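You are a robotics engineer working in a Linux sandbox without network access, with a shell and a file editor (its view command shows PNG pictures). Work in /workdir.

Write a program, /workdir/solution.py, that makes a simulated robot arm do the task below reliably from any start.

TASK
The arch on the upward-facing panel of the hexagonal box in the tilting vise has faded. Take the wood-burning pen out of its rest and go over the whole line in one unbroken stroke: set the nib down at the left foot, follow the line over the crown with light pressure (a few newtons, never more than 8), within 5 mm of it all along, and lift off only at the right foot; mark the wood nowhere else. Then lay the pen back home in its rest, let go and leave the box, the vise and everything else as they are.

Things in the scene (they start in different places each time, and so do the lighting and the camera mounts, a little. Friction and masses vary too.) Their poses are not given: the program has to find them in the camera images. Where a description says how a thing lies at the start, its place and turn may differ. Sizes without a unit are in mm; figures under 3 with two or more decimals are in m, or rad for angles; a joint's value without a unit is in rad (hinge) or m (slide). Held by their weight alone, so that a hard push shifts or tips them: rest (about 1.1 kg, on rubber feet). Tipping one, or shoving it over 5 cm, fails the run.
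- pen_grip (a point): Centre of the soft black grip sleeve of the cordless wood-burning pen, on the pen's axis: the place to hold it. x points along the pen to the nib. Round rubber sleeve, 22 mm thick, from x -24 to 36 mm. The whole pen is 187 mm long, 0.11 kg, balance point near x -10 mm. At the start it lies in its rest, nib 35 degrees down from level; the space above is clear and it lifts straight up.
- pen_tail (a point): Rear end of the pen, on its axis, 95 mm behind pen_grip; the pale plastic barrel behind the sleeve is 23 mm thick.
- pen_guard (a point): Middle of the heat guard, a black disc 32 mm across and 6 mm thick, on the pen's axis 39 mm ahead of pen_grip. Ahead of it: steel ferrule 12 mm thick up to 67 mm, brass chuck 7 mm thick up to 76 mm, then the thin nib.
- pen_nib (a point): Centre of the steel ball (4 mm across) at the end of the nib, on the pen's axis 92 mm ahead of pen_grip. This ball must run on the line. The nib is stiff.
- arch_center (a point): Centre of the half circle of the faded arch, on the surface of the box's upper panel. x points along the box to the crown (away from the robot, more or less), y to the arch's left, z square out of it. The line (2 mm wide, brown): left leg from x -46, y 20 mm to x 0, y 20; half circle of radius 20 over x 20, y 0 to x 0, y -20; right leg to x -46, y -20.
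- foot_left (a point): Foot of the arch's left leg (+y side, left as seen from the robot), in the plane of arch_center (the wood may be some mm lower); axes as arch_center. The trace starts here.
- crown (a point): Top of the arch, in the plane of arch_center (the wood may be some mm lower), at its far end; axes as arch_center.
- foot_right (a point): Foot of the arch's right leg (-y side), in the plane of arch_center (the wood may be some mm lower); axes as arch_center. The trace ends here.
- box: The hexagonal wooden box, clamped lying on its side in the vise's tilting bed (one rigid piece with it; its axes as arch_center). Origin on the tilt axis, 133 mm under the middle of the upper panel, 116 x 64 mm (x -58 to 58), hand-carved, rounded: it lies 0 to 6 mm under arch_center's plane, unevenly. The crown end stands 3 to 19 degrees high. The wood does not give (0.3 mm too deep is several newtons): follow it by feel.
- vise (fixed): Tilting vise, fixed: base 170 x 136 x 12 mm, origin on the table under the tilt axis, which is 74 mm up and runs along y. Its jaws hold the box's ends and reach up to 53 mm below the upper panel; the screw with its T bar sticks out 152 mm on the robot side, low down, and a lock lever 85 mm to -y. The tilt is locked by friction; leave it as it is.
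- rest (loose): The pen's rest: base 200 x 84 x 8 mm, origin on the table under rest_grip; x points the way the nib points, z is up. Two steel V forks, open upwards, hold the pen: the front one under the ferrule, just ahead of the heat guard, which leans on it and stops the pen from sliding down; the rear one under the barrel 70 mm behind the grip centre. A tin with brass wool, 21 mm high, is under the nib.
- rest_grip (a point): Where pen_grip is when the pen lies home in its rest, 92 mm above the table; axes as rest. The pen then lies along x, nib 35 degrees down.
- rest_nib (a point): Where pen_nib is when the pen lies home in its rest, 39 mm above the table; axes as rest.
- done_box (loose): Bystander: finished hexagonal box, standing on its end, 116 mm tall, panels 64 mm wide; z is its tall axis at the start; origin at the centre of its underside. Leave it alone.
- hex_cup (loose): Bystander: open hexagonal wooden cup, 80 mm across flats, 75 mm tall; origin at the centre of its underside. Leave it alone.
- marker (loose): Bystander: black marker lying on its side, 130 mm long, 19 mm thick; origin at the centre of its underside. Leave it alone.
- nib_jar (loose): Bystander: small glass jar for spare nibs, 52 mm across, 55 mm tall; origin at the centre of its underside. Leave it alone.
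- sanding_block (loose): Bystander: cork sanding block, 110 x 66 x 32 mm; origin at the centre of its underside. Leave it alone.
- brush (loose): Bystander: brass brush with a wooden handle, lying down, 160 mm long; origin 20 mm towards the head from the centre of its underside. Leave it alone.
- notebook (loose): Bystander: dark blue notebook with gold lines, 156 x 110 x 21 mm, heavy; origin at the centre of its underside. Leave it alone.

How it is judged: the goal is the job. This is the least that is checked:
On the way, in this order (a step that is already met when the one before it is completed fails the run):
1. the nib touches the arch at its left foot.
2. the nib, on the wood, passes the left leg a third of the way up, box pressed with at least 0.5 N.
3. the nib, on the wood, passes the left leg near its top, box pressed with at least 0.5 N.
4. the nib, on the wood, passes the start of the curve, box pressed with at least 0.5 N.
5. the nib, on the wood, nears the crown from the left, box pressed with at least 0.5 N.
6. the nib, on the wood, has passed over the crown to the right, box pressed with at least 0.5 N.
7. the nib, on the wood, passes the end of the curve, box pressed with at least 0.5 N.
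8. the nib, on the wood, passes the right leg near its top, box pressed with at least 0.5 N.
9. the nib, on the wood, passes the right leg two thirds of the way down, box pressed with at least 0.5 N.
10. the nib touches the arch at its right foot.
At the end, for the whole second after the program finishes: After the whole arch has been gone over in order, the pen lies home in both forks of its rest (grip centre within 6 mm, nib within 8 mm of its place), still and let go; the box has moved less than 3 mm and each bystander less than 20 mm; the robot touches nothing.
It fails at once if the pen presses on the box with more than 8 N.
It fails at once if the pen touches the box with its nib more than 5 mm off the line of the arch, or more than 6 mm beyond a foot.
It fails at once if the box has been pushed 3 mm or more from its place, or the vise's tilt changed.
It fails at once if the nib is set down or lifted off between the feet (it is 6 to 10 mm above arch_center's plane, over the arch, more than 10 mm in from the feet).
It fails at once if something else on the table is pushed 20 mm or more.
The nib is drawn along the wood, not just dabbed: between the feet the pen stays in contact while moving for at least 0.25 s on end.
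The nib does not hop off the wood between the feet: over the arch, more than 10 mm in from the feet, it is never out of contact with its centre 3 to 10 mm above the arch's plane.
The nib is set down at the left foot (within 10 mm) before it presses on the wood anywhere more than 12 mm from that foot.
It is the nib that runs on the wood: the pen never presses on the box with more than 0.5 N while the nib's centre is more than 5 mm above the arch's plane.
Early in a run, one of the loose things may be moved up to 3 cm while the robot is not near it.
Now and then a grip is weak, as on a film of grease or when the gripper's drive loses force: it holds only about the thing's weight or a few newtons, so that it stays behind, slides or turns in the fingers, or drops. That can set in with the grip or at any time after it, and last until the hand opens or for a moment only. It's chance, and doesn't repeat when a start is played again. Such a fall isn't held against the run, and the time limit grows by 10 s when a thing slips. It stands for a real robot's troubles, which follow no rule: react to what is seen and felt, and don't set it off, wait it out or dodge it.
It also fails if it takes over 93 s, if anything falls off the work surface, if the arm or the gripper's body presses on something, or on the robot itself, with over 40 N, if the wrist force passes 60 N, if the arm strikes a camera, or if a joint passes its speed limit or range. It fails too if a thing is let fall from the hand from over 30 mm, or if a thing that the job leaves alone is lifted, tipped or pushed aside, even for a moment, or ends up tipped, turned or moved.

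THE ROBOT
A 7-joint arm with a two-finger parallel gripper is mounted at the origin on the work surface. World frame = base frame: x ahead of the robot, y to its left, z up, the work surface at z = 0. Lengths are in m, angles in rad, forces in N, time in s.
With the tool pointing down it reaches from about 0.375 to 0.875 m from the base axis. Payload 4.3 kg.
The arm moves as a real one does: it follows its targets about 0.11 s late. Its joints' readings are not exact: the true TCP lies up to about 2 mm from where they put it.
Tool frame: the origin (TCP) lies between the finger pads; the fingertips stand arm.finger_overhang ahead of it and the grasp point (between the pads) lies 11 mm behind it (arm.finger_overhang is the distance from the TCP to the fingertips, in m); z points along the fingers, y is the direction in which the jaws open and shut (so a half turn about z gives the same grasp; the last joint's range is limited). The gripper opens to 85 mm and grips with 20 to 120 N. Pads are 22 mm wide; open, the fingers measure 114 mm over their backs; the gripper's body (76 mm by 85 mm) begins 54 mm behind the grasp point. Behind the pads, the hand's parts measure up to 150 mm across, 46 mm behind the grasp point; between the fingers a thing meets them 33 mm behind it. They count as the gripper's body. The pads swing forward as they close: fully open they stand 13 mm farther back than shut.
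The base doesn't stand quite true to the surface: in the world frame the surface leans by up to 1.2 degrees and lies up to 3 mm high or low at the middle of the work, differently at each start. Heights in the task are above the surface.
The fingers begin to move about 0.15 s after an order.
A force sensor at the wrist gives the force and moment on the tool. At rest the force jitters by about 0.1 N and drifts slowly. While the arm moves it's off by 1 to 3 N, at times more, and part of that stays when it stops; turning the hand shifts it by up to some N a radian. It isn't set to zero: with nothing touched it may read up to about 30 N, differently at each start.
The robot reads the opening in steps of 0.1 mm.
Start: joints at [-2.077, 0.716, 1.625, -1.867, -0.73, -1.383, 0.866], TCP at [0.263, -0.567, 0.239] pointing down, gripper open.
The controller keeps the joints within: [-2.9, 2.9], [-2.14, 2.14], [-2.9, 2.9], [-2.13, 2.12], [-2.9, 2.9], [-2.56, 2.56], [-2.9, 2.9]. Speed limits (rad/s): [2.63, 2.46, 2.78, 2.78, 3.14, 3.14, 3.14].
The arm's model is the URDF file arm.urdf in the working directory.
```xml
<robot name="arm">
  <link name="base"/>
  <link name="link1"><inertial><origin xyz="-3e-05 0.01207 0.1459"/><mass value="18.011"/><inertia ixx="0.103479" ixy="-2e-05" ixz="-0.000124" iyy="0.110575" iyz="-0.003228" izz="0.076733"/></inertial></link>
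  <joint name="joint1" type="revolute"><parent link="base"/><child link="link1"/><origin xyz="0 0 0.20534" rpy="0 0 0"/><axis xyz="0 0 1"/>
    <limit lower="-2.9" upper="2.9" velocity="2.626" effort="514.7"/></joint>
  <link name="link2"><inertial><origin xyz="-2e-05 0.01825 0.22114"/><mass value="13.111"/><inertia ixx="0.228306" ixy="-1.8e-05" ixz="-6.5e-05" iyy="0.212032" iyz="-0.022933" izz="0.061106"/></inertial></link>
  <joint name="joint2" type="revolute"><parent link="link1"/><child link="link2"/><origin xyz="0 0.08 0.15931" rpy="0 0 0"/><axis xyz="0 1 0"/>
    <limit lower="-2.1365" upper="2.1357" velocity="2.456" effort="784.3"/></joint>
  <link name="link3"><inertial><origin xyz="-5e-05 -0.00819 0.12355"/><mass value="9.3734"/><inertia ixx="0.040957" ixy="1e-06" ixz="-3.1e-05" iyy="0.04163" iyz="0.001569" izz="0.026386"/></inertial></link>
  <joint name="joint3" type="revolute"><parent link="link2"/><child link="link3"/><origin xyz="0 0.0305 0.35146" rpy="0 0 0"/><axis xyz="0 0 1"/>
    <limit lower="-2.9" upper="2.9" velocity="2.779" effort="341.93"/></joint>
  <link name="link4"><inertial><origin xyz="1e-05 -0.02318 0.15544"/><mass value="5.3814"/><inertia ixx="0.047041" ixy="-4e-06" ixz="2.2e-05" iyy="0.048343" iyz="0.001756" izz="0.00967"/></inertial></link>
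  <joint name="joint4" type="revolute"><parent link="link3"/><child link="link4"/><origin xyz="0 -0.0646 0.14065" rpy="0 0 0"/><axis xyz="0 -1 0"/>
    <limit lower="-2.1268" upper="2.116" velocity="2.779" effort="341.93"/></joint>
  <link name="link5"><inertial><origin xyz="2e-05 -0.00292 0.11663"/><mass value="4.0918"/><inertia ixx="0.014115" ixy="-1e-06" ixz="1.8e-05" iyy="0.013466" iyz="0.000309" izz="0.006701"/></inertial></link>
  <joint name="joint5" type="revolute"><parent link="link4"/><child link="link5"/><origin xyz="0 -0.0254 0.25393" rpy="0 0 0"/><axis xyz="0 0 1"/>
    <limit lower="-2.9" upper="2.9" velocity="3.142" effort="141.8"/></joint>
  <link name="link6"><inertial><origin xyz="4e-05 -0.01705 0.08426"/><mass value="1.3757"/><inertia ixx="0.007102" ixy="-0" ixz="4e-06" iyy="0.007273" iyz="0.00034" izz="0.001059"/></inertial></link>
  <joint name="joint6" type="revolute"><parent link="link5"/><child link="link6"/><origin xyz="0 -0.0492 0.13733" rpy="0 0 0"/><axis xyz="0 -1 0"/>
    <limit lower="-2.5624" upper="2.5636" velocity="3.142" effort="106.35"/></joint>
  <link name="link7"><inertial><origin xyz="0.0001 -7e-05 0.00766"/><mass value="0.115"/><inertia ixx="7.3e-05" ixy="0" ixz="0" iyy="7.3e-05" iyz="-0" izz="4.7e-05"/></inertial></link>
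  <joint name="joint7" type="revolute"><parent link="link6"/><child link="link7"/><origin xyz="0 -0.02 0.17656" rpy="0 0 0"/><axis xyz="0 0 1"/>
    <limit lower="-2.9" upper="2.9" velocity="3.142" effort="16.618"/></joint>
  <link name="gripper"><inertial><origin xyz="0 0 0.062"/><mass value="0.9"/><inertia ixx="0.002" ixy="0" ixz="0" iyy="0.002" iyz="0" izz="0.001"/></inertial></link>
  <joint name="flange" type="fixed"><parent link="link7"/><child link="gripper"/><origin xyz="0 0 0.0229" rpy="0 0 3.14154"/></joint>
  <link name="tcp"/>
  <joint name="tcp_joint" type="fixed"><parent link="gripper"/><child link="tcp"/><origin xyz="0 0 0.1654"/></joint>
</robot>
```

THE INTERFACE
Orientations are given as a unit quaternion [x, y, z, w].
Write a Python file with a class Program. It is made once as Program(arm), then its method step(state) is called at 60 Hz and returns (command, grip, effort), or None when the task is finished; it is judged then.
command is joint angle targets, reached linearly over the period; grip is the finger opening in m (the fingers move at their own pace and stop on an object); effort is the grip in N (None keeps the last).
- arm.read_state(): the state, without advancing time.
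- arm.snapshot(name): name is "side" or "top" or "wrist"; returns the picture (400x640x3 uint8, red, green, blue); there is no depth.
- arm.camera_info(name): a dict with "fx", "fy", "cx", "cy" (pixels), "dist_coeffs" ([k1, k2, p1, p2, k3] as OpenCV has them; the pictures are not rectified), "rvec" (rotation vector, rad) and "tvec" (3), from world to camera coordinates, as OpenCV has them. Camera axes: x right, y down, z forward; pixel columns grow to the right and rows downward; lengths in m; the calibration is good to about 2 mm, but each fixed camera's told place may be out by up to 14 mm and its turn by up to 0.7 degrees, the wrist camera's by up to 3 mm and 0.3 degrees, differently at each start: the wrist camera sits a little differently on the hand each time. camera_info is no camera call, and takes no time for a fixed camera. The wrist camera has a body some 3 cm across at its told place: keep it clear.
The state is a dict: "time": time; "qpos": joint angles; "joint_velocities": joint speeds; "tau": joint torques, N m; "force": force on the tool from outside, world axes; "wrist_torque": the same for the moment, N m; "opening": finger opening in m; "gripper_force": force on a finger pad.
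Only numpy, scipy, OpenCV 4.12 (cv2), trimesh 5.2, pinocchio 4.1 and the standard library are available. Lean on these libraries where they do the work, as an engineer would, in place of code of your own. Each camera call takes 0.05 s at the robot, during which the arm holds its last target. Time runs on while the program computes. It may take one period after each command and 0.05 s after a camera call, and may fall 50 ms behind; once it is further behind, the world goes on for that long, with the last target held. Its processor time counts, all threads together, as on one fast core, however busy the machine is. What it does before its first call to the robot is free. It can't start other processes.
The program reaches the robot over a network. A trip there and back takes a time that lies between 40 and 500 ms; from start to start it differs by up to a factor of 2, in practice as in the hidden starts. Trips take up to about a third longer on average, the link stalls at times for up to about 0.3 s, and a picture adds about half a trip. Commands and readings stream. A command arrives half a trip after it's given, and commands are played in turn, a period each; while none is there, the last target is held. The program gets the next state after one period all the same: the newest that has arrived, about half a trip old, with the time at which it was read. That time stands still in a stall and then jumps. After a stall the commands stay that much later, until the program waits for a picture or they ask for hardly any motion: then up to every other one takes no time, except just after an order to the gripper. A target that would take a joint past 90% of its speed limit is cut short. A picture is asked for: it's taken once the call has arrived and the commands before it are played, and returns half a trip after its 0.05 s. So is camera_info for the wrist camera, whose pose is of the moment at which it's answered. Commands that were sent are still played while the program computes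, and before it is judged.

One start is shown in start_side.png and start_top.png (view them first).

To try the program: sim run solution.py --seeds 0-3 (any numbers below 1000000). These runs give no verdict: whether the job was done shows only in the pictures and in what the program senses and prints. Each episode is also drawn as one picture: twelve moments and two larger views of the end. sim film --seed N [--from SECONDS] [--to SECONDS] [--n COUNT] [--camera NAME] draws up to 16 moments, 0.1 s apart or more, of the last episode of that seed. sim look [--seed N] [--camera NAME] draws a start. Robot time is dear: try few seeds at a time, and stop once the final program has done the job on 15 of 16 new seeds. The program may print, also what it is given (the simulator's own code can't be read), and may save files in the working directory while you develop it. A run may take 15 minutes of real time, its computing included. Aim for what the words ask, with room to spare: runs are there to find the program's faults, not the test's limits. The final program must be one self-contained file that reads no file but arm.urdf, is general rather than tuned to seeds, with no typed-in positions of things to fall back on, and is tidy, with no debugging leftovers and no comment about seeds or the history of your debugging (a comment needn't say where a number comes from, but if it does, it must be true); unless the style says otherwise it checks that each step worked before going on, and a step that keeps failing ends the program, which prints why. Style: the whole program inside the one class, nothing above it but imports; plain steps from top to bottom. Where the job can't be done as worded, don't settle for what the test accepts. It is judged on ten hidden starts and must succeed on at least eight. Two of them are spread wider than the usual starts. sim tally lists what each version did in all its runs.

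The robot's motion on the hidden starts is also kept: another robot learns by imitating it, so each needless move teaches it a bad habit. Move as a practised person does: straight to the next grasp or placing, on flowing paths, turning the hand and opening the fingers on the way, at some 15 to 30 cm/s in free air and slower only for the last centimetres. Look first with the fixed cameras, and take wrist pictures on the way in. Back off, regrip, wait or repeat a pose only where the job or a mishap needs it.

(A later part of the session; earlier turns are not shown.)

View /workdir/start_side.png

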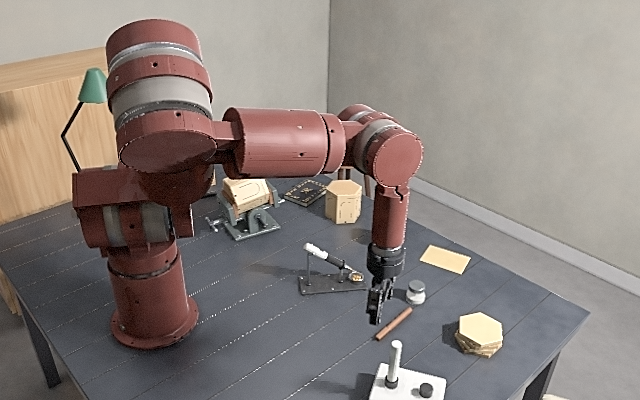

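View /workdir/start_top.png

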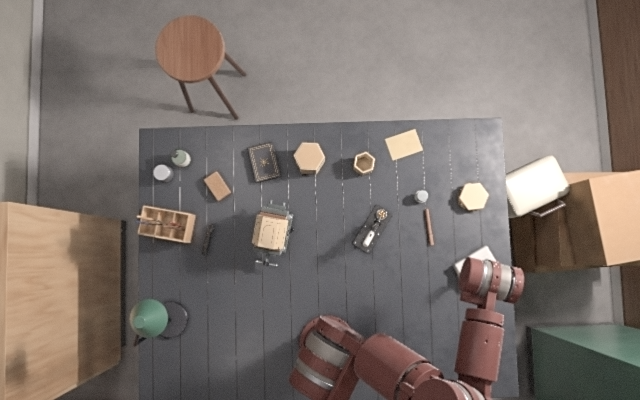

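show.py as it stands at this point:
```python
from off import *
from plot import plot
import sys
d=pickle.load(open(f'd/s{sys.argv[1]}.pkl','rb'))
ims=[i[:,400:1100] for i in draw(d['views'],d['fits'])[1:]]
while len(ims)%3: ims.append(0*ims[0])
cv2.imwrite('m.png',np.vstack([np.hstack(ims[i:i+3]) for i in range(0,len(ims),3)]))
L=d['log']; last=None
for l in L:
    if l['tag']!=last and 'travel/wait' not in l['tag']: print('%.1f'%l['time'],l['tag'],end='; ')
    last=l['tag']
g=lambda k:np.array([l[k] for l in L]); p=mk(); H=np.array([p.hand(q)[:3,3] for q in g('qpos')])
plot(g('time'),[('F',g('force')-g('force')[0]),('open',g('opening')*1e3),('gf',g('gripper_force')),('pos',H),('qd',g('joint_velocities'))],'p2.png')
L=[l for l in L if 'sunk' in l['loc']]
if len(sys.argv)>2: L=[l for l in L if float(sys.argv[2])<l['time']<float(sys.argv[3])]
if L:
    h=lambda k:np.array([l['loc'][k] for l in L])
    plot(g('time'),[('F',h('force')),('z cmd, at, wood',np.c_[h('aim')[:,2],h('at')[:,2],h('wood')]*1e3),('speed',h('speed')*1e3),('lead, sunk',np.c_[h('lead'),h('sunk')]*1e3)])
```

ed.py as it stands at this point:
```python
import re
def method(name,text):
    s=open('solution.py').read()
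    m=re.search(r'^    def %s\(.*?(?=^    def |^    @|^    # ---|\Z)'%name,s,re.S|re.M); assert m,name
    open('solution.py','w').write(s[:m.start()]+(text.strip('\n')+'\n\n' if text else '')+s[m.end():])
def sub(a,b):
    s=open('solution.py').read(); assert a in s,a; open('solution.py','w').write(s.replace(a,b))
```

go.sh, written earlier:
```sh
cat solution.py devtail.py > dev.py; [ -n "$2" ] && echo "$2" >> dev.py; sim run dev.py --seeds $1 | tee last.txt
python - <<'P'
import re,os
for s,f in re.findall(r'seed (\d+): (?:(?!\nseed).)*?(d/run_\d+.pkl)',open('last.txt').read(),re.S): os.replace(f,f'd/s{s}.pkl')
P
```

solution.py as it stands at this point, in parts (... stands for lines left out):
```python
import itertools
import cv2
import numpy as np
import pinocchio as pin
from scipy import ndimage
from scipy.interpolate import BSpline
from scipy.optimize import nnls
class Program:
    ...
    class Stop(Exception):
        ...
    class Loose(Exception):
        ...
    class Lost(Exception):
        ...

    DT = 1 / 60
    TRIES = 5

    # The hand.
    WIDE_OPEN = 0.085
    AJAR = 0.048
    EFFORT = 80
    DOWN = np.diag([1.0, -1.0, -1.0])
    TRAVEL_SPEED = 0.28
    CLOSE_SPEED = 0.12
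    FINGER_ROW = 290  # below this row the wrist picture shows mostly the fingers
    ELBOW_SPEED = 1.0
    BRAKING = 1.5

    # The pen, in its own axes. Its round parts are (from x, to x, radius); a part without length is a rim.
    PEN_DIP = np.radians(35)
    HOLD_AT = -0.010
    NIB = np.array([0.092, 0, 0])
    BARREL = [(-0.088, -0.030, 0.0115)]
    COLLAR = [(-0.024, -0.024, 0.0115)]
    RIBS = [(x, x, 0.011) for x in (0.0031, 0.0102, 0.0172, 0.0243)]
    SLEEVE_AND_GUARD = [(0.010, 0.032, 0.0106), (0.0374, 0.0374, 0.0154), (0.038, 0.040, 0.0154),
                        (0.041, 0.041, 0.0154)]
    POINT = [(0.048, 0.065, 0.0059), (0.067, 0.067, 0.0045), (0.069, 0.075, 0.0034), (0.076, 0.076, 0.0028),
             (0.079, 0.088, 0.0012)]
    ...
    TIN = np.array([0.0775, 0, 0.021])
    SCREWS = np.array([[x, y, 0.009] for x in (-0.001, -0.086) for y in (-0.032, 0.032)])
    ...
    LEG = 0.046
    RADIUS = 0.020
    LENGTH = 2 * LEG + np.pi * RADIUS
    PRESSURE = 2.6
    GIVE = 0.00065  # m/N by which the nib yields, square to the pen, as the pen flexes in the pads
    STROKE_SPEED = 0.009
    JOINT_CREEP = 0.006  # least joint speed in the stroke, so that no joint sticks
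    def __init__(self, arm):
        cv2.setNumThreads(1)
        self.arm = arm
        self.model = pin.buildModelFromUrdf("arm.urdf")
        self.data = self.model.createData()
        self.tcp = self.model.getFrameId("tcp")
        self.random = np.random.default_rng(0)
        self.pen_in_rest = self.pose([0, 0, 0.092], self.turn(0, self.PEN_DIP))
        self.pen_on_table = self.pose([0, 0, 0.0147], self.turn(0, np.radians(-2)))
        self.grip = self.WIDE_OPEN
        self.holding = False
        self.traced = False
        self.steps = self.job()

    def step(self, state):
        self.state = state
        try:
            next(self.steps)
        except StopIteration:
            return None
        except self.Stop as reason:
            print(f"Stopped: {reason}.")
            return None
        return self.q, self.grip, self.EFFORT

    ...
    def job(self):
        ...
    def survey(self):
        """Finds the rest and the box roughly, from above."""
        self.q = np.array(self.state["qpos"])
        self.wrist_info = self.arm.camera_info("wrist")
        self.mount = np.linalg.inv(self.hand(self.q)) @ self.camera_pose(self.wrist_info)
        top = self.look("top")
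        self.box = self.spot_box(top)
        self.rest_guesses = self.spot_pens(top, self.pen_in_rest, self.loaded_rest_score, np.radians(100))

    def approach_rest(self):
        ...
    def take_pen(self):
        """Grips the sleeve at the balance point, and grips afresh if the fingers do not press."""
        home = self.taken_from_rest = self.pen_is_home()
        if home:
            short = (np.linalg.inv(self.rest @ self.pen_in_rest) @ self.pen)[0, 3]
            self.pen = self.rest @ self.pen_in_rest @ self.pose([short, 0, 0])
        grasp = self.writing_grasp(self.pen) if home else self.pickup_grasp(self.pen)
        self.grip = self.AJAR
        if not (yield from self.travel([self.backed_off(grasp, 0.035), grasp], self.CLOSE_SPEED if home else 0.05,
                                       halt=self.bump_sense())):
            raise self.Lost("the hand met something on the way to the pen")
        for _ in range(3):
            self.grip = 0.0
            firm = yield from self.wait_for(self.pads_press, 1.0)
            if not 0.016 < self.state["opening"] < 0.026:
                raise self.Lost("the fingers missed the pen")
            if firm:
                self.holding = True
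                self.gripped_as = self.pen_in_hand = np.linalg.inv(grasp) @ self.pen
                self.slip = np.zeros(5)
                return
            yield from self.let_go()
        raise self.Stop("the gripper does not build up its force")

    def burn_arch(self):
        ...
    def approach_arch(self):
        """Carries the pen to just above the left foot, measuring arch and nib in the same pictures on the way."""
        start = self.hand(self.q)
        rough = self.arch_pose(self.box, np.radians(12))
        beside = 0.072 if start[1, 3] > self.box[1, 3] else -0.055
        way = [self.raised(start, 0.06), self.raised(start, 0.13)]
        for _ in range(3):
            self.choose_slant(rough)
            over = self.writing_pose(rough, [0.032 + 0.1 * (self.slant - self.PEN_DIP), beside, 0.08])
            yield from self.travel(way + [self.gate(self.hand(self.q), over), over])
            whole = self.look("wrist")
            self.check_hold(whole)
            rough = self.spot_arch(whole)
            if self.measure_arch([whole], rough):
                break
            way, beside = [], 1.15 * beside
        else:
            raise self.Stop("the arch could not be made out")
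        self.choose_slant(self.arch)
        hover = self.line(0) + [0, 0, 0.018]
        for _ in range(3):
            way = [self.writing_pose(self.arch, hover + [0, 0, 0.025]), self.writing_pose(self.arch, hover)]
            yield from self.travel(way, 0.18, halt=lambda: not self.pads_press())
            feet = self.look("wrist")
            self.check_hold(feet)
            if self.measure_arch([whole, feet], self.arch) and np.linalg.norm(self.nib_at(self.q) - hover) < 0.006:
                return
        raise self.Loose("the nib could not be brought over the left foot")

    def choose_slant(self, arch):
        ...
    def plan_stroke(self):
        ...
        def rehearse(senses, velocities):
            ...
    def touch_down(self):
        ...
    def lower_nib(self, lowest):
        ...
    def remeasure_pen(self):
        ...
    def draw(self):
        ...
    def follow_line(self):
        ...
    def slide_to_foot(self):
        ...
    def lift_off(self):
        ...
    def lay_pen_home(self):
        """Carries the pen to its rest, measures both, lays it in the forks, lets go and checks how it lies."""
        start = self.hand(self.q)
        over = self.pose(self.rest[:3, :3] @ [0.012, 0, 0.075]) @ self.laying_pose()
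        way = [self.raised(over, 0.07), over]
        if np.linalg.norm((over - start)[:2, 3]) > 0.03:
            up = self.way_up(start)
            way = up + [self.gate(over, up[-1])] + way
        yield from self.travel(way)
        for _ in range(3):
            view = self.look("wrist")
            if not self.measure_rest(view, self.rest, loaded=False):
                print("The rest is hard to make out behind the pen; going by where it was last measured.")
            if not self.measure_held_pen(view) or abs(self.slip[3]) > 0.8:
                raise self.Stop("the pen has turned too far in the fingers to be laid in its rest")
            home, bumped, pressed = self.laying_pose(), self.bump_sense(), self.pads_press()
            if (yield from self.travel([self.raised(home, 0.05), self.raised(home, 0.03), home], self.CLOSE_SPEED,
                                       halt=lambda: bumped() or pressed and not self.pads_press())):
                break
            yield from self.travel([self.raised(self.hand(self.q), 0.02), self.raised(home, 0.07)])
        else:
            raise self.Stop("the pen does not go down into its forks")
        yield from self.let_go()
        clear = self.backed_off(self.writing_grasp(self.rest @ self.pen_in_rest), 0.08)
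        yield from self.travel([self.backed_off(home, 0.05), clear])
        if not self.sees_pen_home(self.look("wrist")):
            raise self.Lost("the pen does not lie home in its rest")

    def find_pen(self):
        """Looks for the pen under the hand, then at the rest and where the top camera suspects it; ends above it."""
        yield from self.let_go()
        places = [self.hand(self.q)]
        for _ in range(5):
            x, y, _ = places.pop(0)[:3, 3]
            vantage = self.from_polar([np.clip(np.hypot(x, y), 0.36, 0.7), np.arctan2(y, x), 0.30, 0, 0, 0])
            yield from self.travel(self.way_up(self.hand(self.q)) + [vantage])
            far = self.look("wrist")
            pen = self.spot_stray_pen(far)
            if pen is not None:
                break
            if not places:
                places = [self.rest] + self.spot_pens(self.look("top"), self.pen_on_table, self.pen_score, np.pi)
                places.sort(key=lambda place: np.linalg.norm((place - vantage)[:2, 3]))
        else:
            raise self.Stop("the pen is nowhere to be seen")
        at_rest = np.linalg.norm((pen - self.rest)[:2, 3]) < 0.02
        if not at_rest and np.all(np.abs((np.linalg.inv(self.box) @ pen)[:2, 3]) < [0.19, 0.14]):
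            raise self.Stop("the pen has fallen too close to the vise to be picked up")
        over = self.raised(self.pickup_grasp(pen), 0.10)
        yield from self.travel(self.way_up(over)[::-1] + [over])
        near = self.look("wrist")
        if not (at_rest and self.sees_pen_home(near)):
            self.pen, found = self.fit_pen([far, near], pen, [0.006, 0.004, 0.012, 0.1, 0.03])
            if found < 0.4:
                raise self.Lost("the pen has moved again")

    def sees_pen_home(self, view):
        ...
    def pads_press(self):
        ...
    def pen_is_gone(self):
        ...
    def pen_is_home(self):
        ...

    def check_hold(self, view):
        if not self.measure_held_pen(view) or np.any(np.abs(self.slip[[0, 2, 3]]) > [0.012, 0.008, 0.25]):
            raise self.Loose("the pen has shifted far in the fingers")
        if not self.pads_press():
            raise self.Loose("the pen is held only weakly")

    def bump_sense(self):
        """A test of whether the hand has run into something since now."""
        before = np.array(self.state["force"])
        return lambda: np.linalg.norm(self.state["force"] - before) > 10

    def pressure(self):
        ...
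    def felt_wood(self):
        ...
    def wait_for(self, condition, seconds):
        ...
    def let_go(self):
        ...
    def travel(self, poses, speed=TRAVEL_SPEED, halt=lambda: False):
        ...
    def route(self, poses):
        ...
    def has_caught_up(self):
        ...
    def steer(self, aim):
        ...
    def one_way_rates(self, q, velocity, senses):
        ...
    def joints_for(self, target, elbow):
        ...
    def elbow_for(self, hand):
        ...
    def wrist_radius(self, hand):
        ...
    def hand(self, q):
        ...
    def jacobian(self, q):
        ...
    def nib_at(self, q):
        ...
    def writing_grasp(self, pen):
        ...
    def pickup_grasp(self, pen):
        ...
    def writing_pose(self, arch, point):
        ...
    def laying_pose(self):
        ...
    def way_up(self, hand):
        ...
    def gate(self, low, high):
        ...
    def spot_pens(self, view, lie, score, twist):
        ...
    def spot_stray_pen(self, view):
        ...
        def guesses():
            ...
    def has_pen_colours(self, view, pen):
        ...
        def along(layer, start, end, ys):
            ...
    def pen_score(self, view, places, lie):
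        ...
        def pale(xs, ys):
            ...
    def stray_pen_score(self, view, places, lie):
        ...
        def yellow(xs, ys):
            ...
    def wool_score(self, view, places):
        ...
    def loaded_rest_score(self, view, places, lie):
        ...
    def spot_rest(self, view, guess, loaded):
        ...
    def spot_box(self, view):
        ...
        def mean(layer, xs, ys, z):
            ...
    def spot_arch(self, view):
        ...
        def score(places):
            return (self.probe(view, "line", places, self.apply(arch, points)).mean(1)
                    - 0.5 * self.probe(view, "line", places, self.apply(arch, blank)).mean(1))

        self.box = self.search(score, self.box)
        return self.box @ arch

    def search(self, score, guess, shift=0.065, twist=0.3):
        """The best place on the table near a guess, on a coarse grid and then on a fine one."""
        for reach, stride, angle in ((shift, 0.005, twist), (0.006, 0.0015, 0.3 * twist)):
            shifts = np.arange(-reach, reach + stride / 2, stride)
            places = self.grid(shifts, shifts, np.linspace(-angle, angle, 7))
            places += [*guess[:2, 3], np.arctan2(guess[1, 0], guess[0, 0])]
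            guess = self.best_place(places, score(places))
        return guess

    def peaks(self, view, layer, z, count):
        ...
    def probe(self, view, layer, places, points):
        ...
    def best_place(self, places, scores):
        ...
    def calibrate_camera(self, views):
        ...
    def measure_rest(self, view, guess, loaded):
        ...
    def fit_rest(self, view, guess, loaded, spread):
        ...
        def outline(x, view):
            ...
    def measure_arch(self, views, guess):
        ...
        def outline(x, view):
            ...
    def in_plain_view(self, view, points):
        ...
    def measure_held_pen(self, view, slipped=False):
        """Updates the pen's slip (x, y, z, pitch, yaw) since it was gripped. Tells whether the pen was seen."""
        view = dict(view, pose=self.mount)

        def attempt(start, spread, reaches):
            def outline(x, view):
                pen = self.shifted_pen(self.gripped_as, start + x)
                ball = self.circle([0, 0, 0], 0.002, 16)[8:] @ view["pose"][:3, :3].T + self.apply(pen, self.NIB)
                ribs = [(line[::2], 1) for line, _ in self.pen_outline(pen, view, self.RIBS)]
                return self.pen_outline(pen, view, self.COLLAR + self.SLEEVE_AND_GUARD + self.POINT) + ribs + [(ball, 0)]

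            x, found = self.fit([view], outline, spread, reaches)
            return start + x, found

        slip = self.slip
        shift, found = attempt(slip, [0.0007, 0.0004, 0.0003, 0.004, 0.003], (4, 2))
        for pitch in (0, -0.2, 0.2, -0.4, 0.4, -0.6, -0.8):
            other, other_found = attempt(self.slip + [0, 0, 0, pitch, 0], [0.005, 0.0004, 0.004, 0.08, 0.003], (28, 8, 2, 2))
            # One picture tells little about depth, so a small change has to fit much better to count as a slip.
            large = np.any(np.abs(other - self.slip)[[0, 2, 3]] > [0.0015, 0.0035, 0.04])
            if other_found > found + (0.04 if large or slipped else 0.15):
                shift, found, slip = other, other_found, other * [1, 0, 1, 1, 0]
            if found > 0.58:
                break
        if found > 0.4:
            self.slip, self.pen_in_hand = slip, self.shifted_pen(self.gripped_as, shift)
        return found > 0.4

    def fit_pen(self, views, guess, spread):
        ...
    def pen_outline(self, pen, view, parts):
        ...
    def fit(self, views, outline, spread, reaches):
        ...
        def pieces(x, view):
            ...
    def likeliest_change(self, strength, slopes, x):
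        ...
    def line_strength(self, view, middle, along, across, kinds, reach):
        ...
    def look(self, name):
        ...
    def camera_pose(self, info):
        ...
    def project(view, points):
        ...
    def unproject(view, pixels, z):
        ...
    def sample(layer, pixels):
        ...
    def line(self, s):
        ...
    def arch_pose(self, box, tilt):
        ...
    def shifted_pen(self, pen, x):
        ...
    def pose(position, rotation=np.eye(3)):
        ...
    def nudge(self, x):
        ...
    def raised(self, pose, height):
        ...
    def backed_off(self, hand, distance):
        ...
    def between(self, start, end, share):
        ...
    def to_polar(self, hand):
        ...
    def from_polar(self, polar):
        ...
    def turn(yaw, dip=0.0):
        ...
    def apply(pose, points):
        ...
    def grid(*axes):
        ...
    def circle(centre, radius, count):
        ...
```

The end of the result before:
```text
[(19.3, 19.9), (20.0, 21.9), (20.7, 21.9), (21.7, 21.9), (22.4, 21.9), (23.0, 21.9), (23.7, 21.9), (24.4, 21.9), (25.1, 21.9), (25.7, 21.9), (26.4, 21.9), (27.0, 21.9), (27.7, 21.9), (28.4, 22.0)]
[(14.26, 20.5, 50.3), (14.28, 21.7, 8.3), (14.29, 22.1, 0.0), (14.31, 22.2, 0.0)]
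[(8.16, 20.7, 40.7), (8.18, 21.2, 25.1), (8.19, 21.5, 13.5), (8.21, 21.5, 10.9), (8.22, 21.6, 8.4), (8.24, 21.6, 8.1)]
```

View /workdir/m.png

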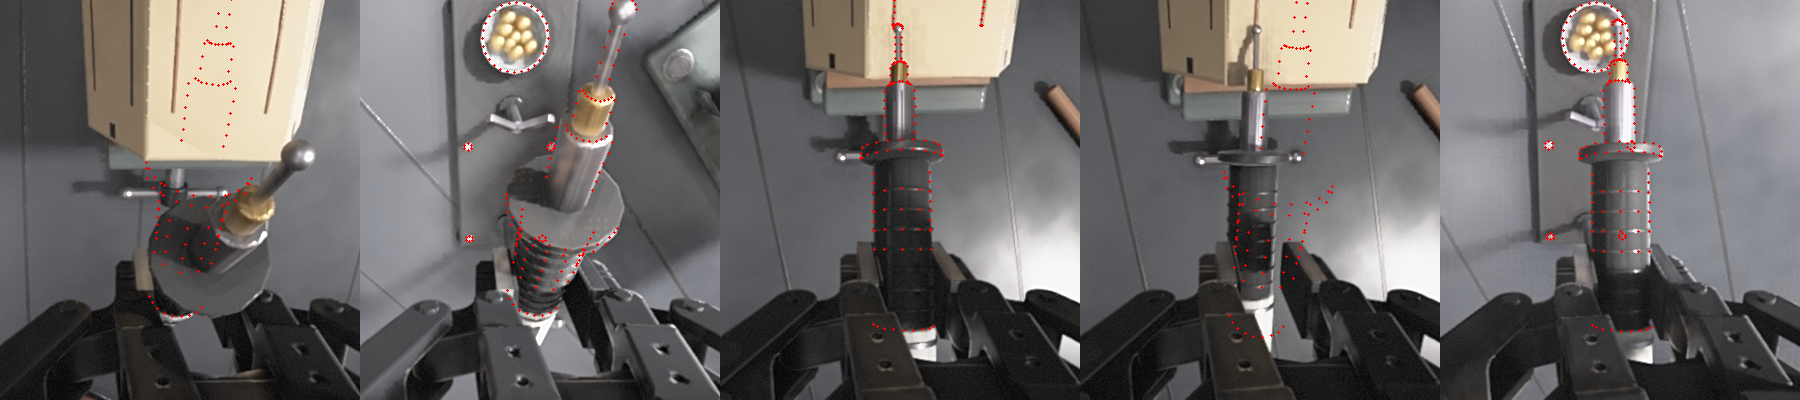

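```bash
cd /workdir; cat solution.py devtail.py > dev.py; cat >> dev.py <<'E'
D2=Program
class Program(D2):
    def job(s):
        s.survey(); yield from s.approach_rest()
        for h in (-.010,-.012,-.014):
            s.HOLD_AT=h; yield from s.take_pen(); yield from s.travel([s.raised(s.hand(s.q),.06)]); o=s.state['opening']
            for g in (.0216,.0218):
                s.grip=g; yield from s.wait_for(lambda:False,.2); s.grip=0; yield from s.wait_for(lambda:False,.35)
                s.measure_held_pen(s.look('wrist'),True); print(h,o,g,s.slip*1e3)
            yield from s.lay_pen_home()
E
sim run dev.py --seeds 8
```

```text
seed 8: ran (29.47 s, 0.38 s of it while the program computed)
  peaks (forces smoothed over 0.04 s; joint_speed as a share of its limit): {'wrist_N': 11.2, 'joint_speed': 0.44}
  printed:
    -0.01 0.019895 0.0216 [0. 0. 0. 0. 0.]
    -0.01 0.019895 0.0218 [0. 0. 0. 0. 0.]
    -0.012 0.02001 0.0216 [0. 0. 0. 0. 0.]
    -0.012 0.02001 0.0218 [0. 0. 0. 0. 0.]
    -0.014 0.02001 0.0216 [0. 0. 0. 0. 0.]
    -0.014 0.02001 0.0218 [0. 0. 0. 0. 0.]
    pen off home [-0.33  0.07  1.5 ] slip [  1.17  -0.    -0.09 -62.76  -0.  ] weak pad ticks 88
    rest:0.82 came:0.84 rest:0.83 atte:0.70 atte:0.74 atte:0.72 atte:0.69 rest:0.82 atte:0.71 atte:0.72 rest:0.77 pen:0.83 atte:0.72 atte:0.73 atte:0.74 atte:0.72 rest:0.77 atte:0.71 atte:0.74 rest:0.84 pen:0.78 atte:0.71 atte:0.70 atte:0.73 atte:0.70 rest:0.71 atte:0.53 atte:0.75 rest:0.83 pen:0.88
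    d/run_35696.pkl
seed 8 drawn, picture: /workdir/pics/film_26_8.png
1 run
```

```bash
cd /workdir; mv d/run_35696.pkl d/s8.pkl; python show.py 8
```

View /workdir/p2.png

```text
0.0 approach_rest/travel; 2.9 approach_rest/travel; 4.3 take_pen/travel; 5.5 take_pen/wait_for; 6.0 travel; 6.8 wait_for; 8.1 lay_pen_home/travel; 9.4 lay_pen_home/travel; 10.8 lay_pen_home/let_go/wait_for; 11.1 lay_pen_home/travel; 12.0 take_pen/travel; 13.3 take_pen/wait_for; 13.7 travel; 14.6 wait_for; 16.0 lay_pen_home/travel; 17.2 lay_pen_home/travel; 18.8 lay_pen_home/let_go/wait_for; 19.1 lay_pen_home/travel; 19.9 take_pen/travel; 21.3 take_pen/wait_for; 21.7 travel; 22.6 wait_for; 23.9 lay_pen_home/travel; 25.2 lay_pen_home/travel; 26.5 lay_pen_home/let_go/wait_for; 26.8 lay_pen_home/travel; 27.9 ;
```

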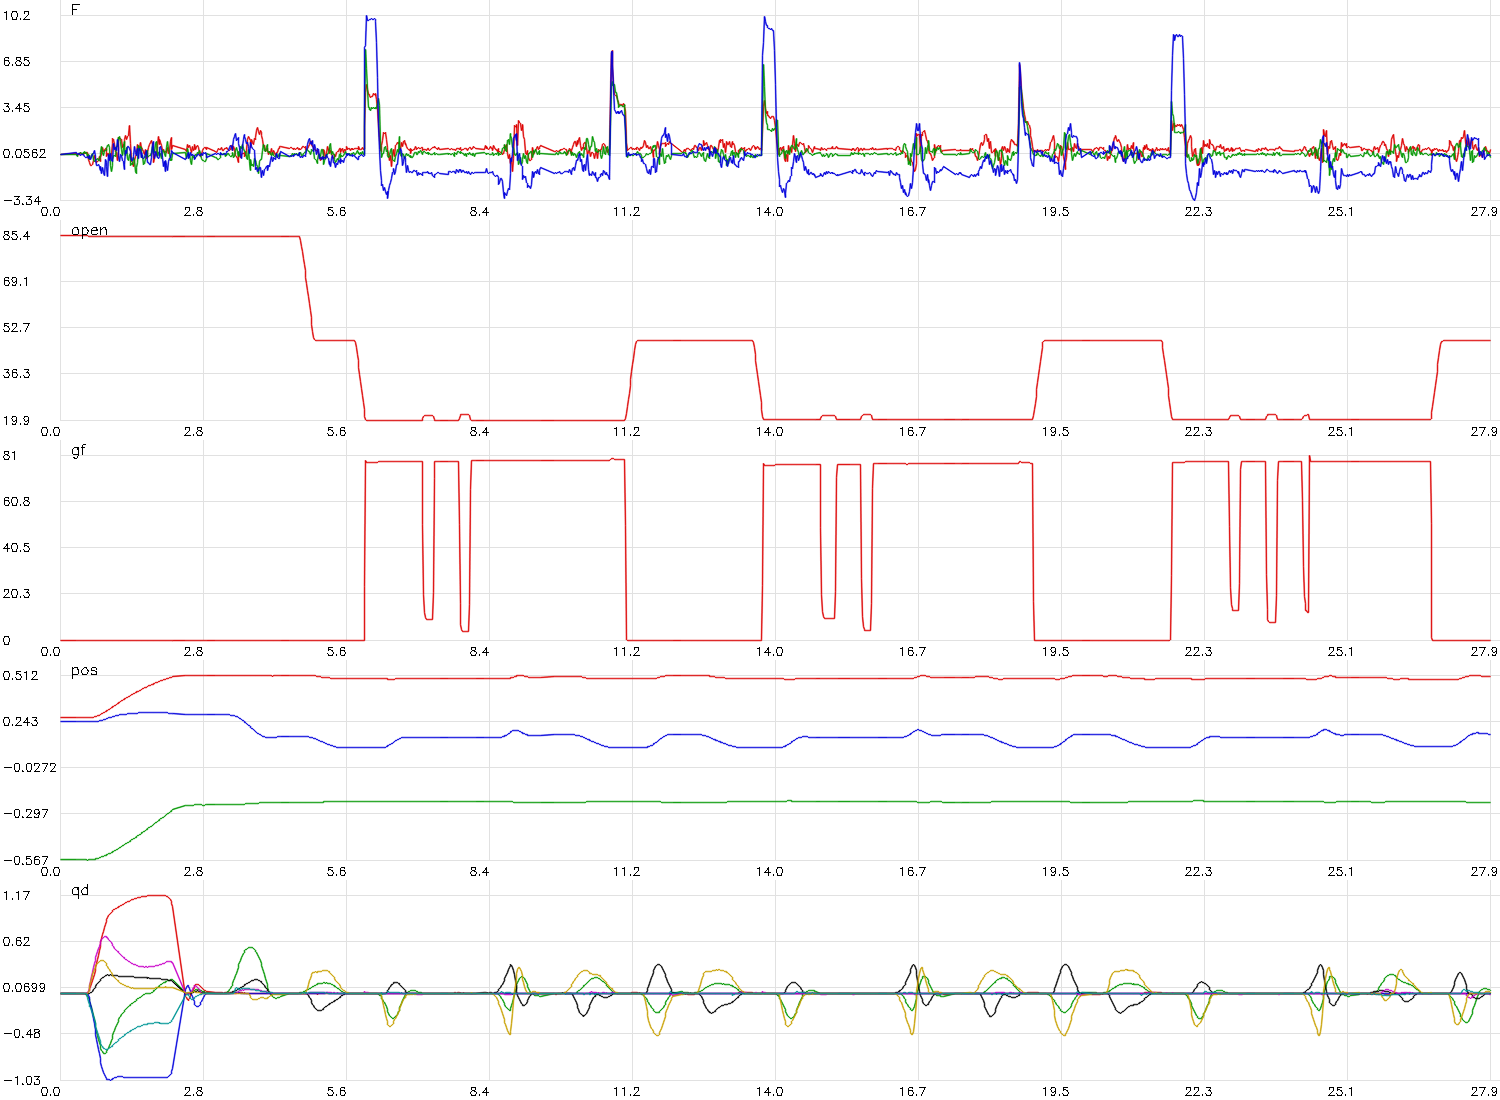

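```bash
cd /workdir; python - <<'E'
from ed import *
sub("return self.q, self.grip, self.EFFORT","return self.q, self.grip, self.effort")
sub("        self.grip = self.WIDE_OPEN\n","        self.grip, self.effort = self.WIDE_OPEN, self.EFFORT\n")
sub("            self.grip = 0.0\n","            self.grip, self.effort = 0.0, self.EFFORT\n")
sub("    EFFORT = 80\n","    EFFORT = 80\n    LIGHT_EFFORT = 20\n")
sub("                self.slip = np.zeros(5)\n","                self.slip, self.askew = np.zeros(5), False\n")
sub('''        if found > 0.4:
            self.slip, self.pen_in_hand = slip, self.shifted_pen(self.gripped_as, shift)
        return found > 0.4
''','''        seen = found > 0.5
        if seen:
            self.slip, self.pen_in_hand = slip, self.shifted_pen(self.gripped_as, shift)
        self.askew = not seen or abs(self.slip[3]) > 0.5
        return seen
''')
sub("(0, -0.2, 0.2, -0.4, 0.4, -0.6, -0.8)","(0, -0.2, 0.2, -0.4, 0.4)")
sub('''            if not self.measure_held_pen(view) or abs(self.slip[3]) > 0.8:
                raise self.Stop("the pen has turned too far in the fingers to be laid in its rest")
''','''            self.measure_held_pen(view)
            yield from self.put_down_if_askew()
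''')
sub('''lets go and checks how it lies."""
''','''lets go and checks how it lies."""
        yield from self.put_down_if_askew()
''')
sub('''        way = [self.raised(over, 0.07), over]
''','''        way = [over]
''')
sub("[self.gate(over, up[-1])] + way","[self.gate(over, up[-1]), self.raised(over, 0.07), over]")
sub('''    def find_pen(self):''','''    def put_down_if_askew(self):
        """A pen that has swung too far to go into its rest is laid on the table, trailing its tail, to be picked up."""
        if not self.askew:
            return
        low = self.raised(self.spot_clear_place(self.top), self.rest[2, 3] + 0.019) @ self.pose([0, 0, 0], self.DOWN)
        behind = low @ self.pose([-0.08, 0, -0.09])
        yield from self.travel(self.way_up(self.hand(self.q)) + self.way_up(behind)[::-1] + [behind])
        self.effort = self.LIGHT_EFFORT
        yield from self.travel([low @ self.pose([-0.02, 0, -0.045]), low], 0.05, halt=self.bump_sense(20))
        raise self.Lost("the pen had swung round in the fingers and was put down")

    def find_pen(self):''')
sub("def bump_sense(self):","def bump_sense(self, limit=10):"); sub("- before) > 10","- before) > limit")
sub('''        top = self.look("top")
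        self.box = self.spot_box(top)
        self.rest_guesses = self.spot_pens(top,''','''        self.top = self.look("top")
        self.box = self.spot_box(self.top)
        self.rest_guesses = self.spot_pens(self.top,''')
sub('''    def search(''','''    def spot_clear_place(self, view):
        """A bare patch of the table with room for pen and hand, away from the vise and otherwise near the rest."""
        smooth = cv2.medianBlur(view["pale"], 3)
        view["clutter"] = np.clip(cv2.morphologyEx(smooth, cv2.MORPH_GRADIENT, np.ones((3, 3))) - 0.08, 0, 0.2)
        radius, bearing = self.grid(np.arange(0.46, 0.65, 0.02), np.arange(-0.9, 0.9, 0.03)).T
        places = np.c_[radius * np.cos(bearing), radius * np.sin(bearing), bearing]
        places = places[np.linalg.norm(places[:, :2] - self.box[:2, 3], axis=1) > 0.22]
        patch = self.grid(np.arange(-0.15, 0.13, 0.01), np.arange(-0.09, 0.091, 0.01), [0])
        distance = np.linalg.norm(places[:, :2] - self.rest[:2, 3], axis=1)
        return self.best_place(places, -self.probe(view, "clutter", places, patch).mean(1) - 0.003 * distance)

    def search(''')
sub('''            yield from self.travel(way + [self.gate(self.hand(self.q), over), over])
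            whole = self.look("wrist")
            self.check_hold(whole)
''','''            arrived = yield from self.travel(way + [self.gate(self.hand(self.q), over), over],
                                             halt=lambda: self.state["time"] > self.last_pressed + 0.3)
            whole = self.look("wrist")
            self.check_hold(whole)
            if not arrived:
                raise self.Loose("the grip failed on the way to the box")
''')
sub('''        self.state = state
''','''        self.state = state
        if self.pads_press():
            self.last_pressed = state["time"]
''')
E
bash go.sh 7 "FAULT=('approach_arch',1.0,99,0.0219,False)"; bash go.sh 9 "FAULT=('lower_nib',1.5,0.25,0.0219,False)"; bash go.sh 10 "FAULT=('follow_line',5,99,0.02175,True)"
```

```text
seed 7: ran (66.42 s, 0.72 s of it while the program computed)
  peaks (forces smoothed over 0.04 s; joint_speed as a share of its limit): {'wrist_N': 19.51, 'joint_speed': 0.68}
  printed:
    At 9.8 s the pen has shifted far in the fingers; taking it back to grip it afresh.
    At 14.9 s the pen had swung round in the fingers and was put down; looking for it.
    Done: the arch is traced and the pen is home.
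    stroke 38.4-58.2 Fn min 1.5 |F| max 4.1 wood -2.4 [-2.8 -0.8] sunk 0.2 rot [ 0.81  7.57 -0.62] tilt 12.4
    pen off home [-0.52  0.25  1.17] slip [0. 0. 0. 0. 0.] weak pad ticks 348
    rest:0.46 rest:0.79 came:0.73 rest:0.82 atte:0.08 atte:0.09 atte:0.11 atte:0.10 atte:0.17 atte:0.16 pen:0.24 pen:0.85 pen:0.78 rest:0.68 atte:0.69 atte:0.71 rest:0.98 pen:0.72 atte:0.73 atte:0.72 arch:1.00 atte:0.73 atte:0.74 arch:1.00 rest:0.83 atte:0.74 atte:0.70 rest:0.95 pen:0.80
    d/run_5457.pkl
seed 7 drawn, picture: /workdir/pics/film_27_7.png
1 run
seed 9: ran (41.81 s, 0.47 s of it while the program computed)
  peaks (forces smoothed over 0.04 s; joint_speed as a share of its limit): {'wrist_N': 8.64, 'joint_speed': 0.33}
  printed:
    Done: the arch is traced and the pen is home.
    stroke 16.5-34.1 Fn min 1.7 |F| max 4.0 wood -0.9 [-1.3 0.9] sunk 0.2 rot [ 1.43  6.75 -0.42] tilt 17.0
    pen off home [-0.08 -0.06  0.71] slip [ -0.64   0.     1.86 -36.11  -0.  ] weak pad ticks 15
    rest:0.46 rest:0.84 came:0.80 rest:0.85 atte:0.61 atte:0.73 arch:1.00 atte:0.70 atte:0.70 arch:1.00 atte:0.58 atte:0.75 rest:0.69 atte:0.68 atte:0.72 rest:0.96 pen:0.79
    d/run_18053.pkl
seed 9 drawn, picture: /workdir/pics/film_28_9.png
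1 run
seed 10: ran (70.43 s, 0.97 s of it while the program computed)
  peaks (forces smoothed over 0.04 s; joint_speed as a share of its limit): {'wrist_N': 6.46, 'joint_speed': 0.33}
  printed:
    At 21.6 s the pen slipped, 44 mm along the line.
    At 27.1 s the pen gives way in the fingers; taking it back to grip it afresh.
    Done: the arch is traced and the pen is home.
    stroke 15.6-62.0 Fn min 0.2 |F| max 4.1 wood -1.7 [-3.7 0.8] sunk 3.4 rot [-5.56  5.88 -0.6 ] tilt 15.2
    pen off home [-0.32  0.22  0.29] slip [  1.07   0.    -0.24 -59.4    0.  ] weak pad ticks 10
    rest:0.52 rest:0.72 came:0.81 rest:0.86 atte:0.67 atte:0.71 arch:1.00 atte:0.77 atte:0.73 arch:0.94 atte:0.58 atte:0.79 rest:0.81 atte:0.75 atte:0.77 rest:0.96 pen:0.68 atte:0.60 atte:0.78 arch:1.00 atte:0.76 atte:0.76 arch:1.00 rest:0.80 atte:0.74 atte:0.75 rest:0.98 pen:0.64
    d/run_15846.pkl
seed 10 drawn, picture: /workdir/pics/film_29_10.png
1 run
```

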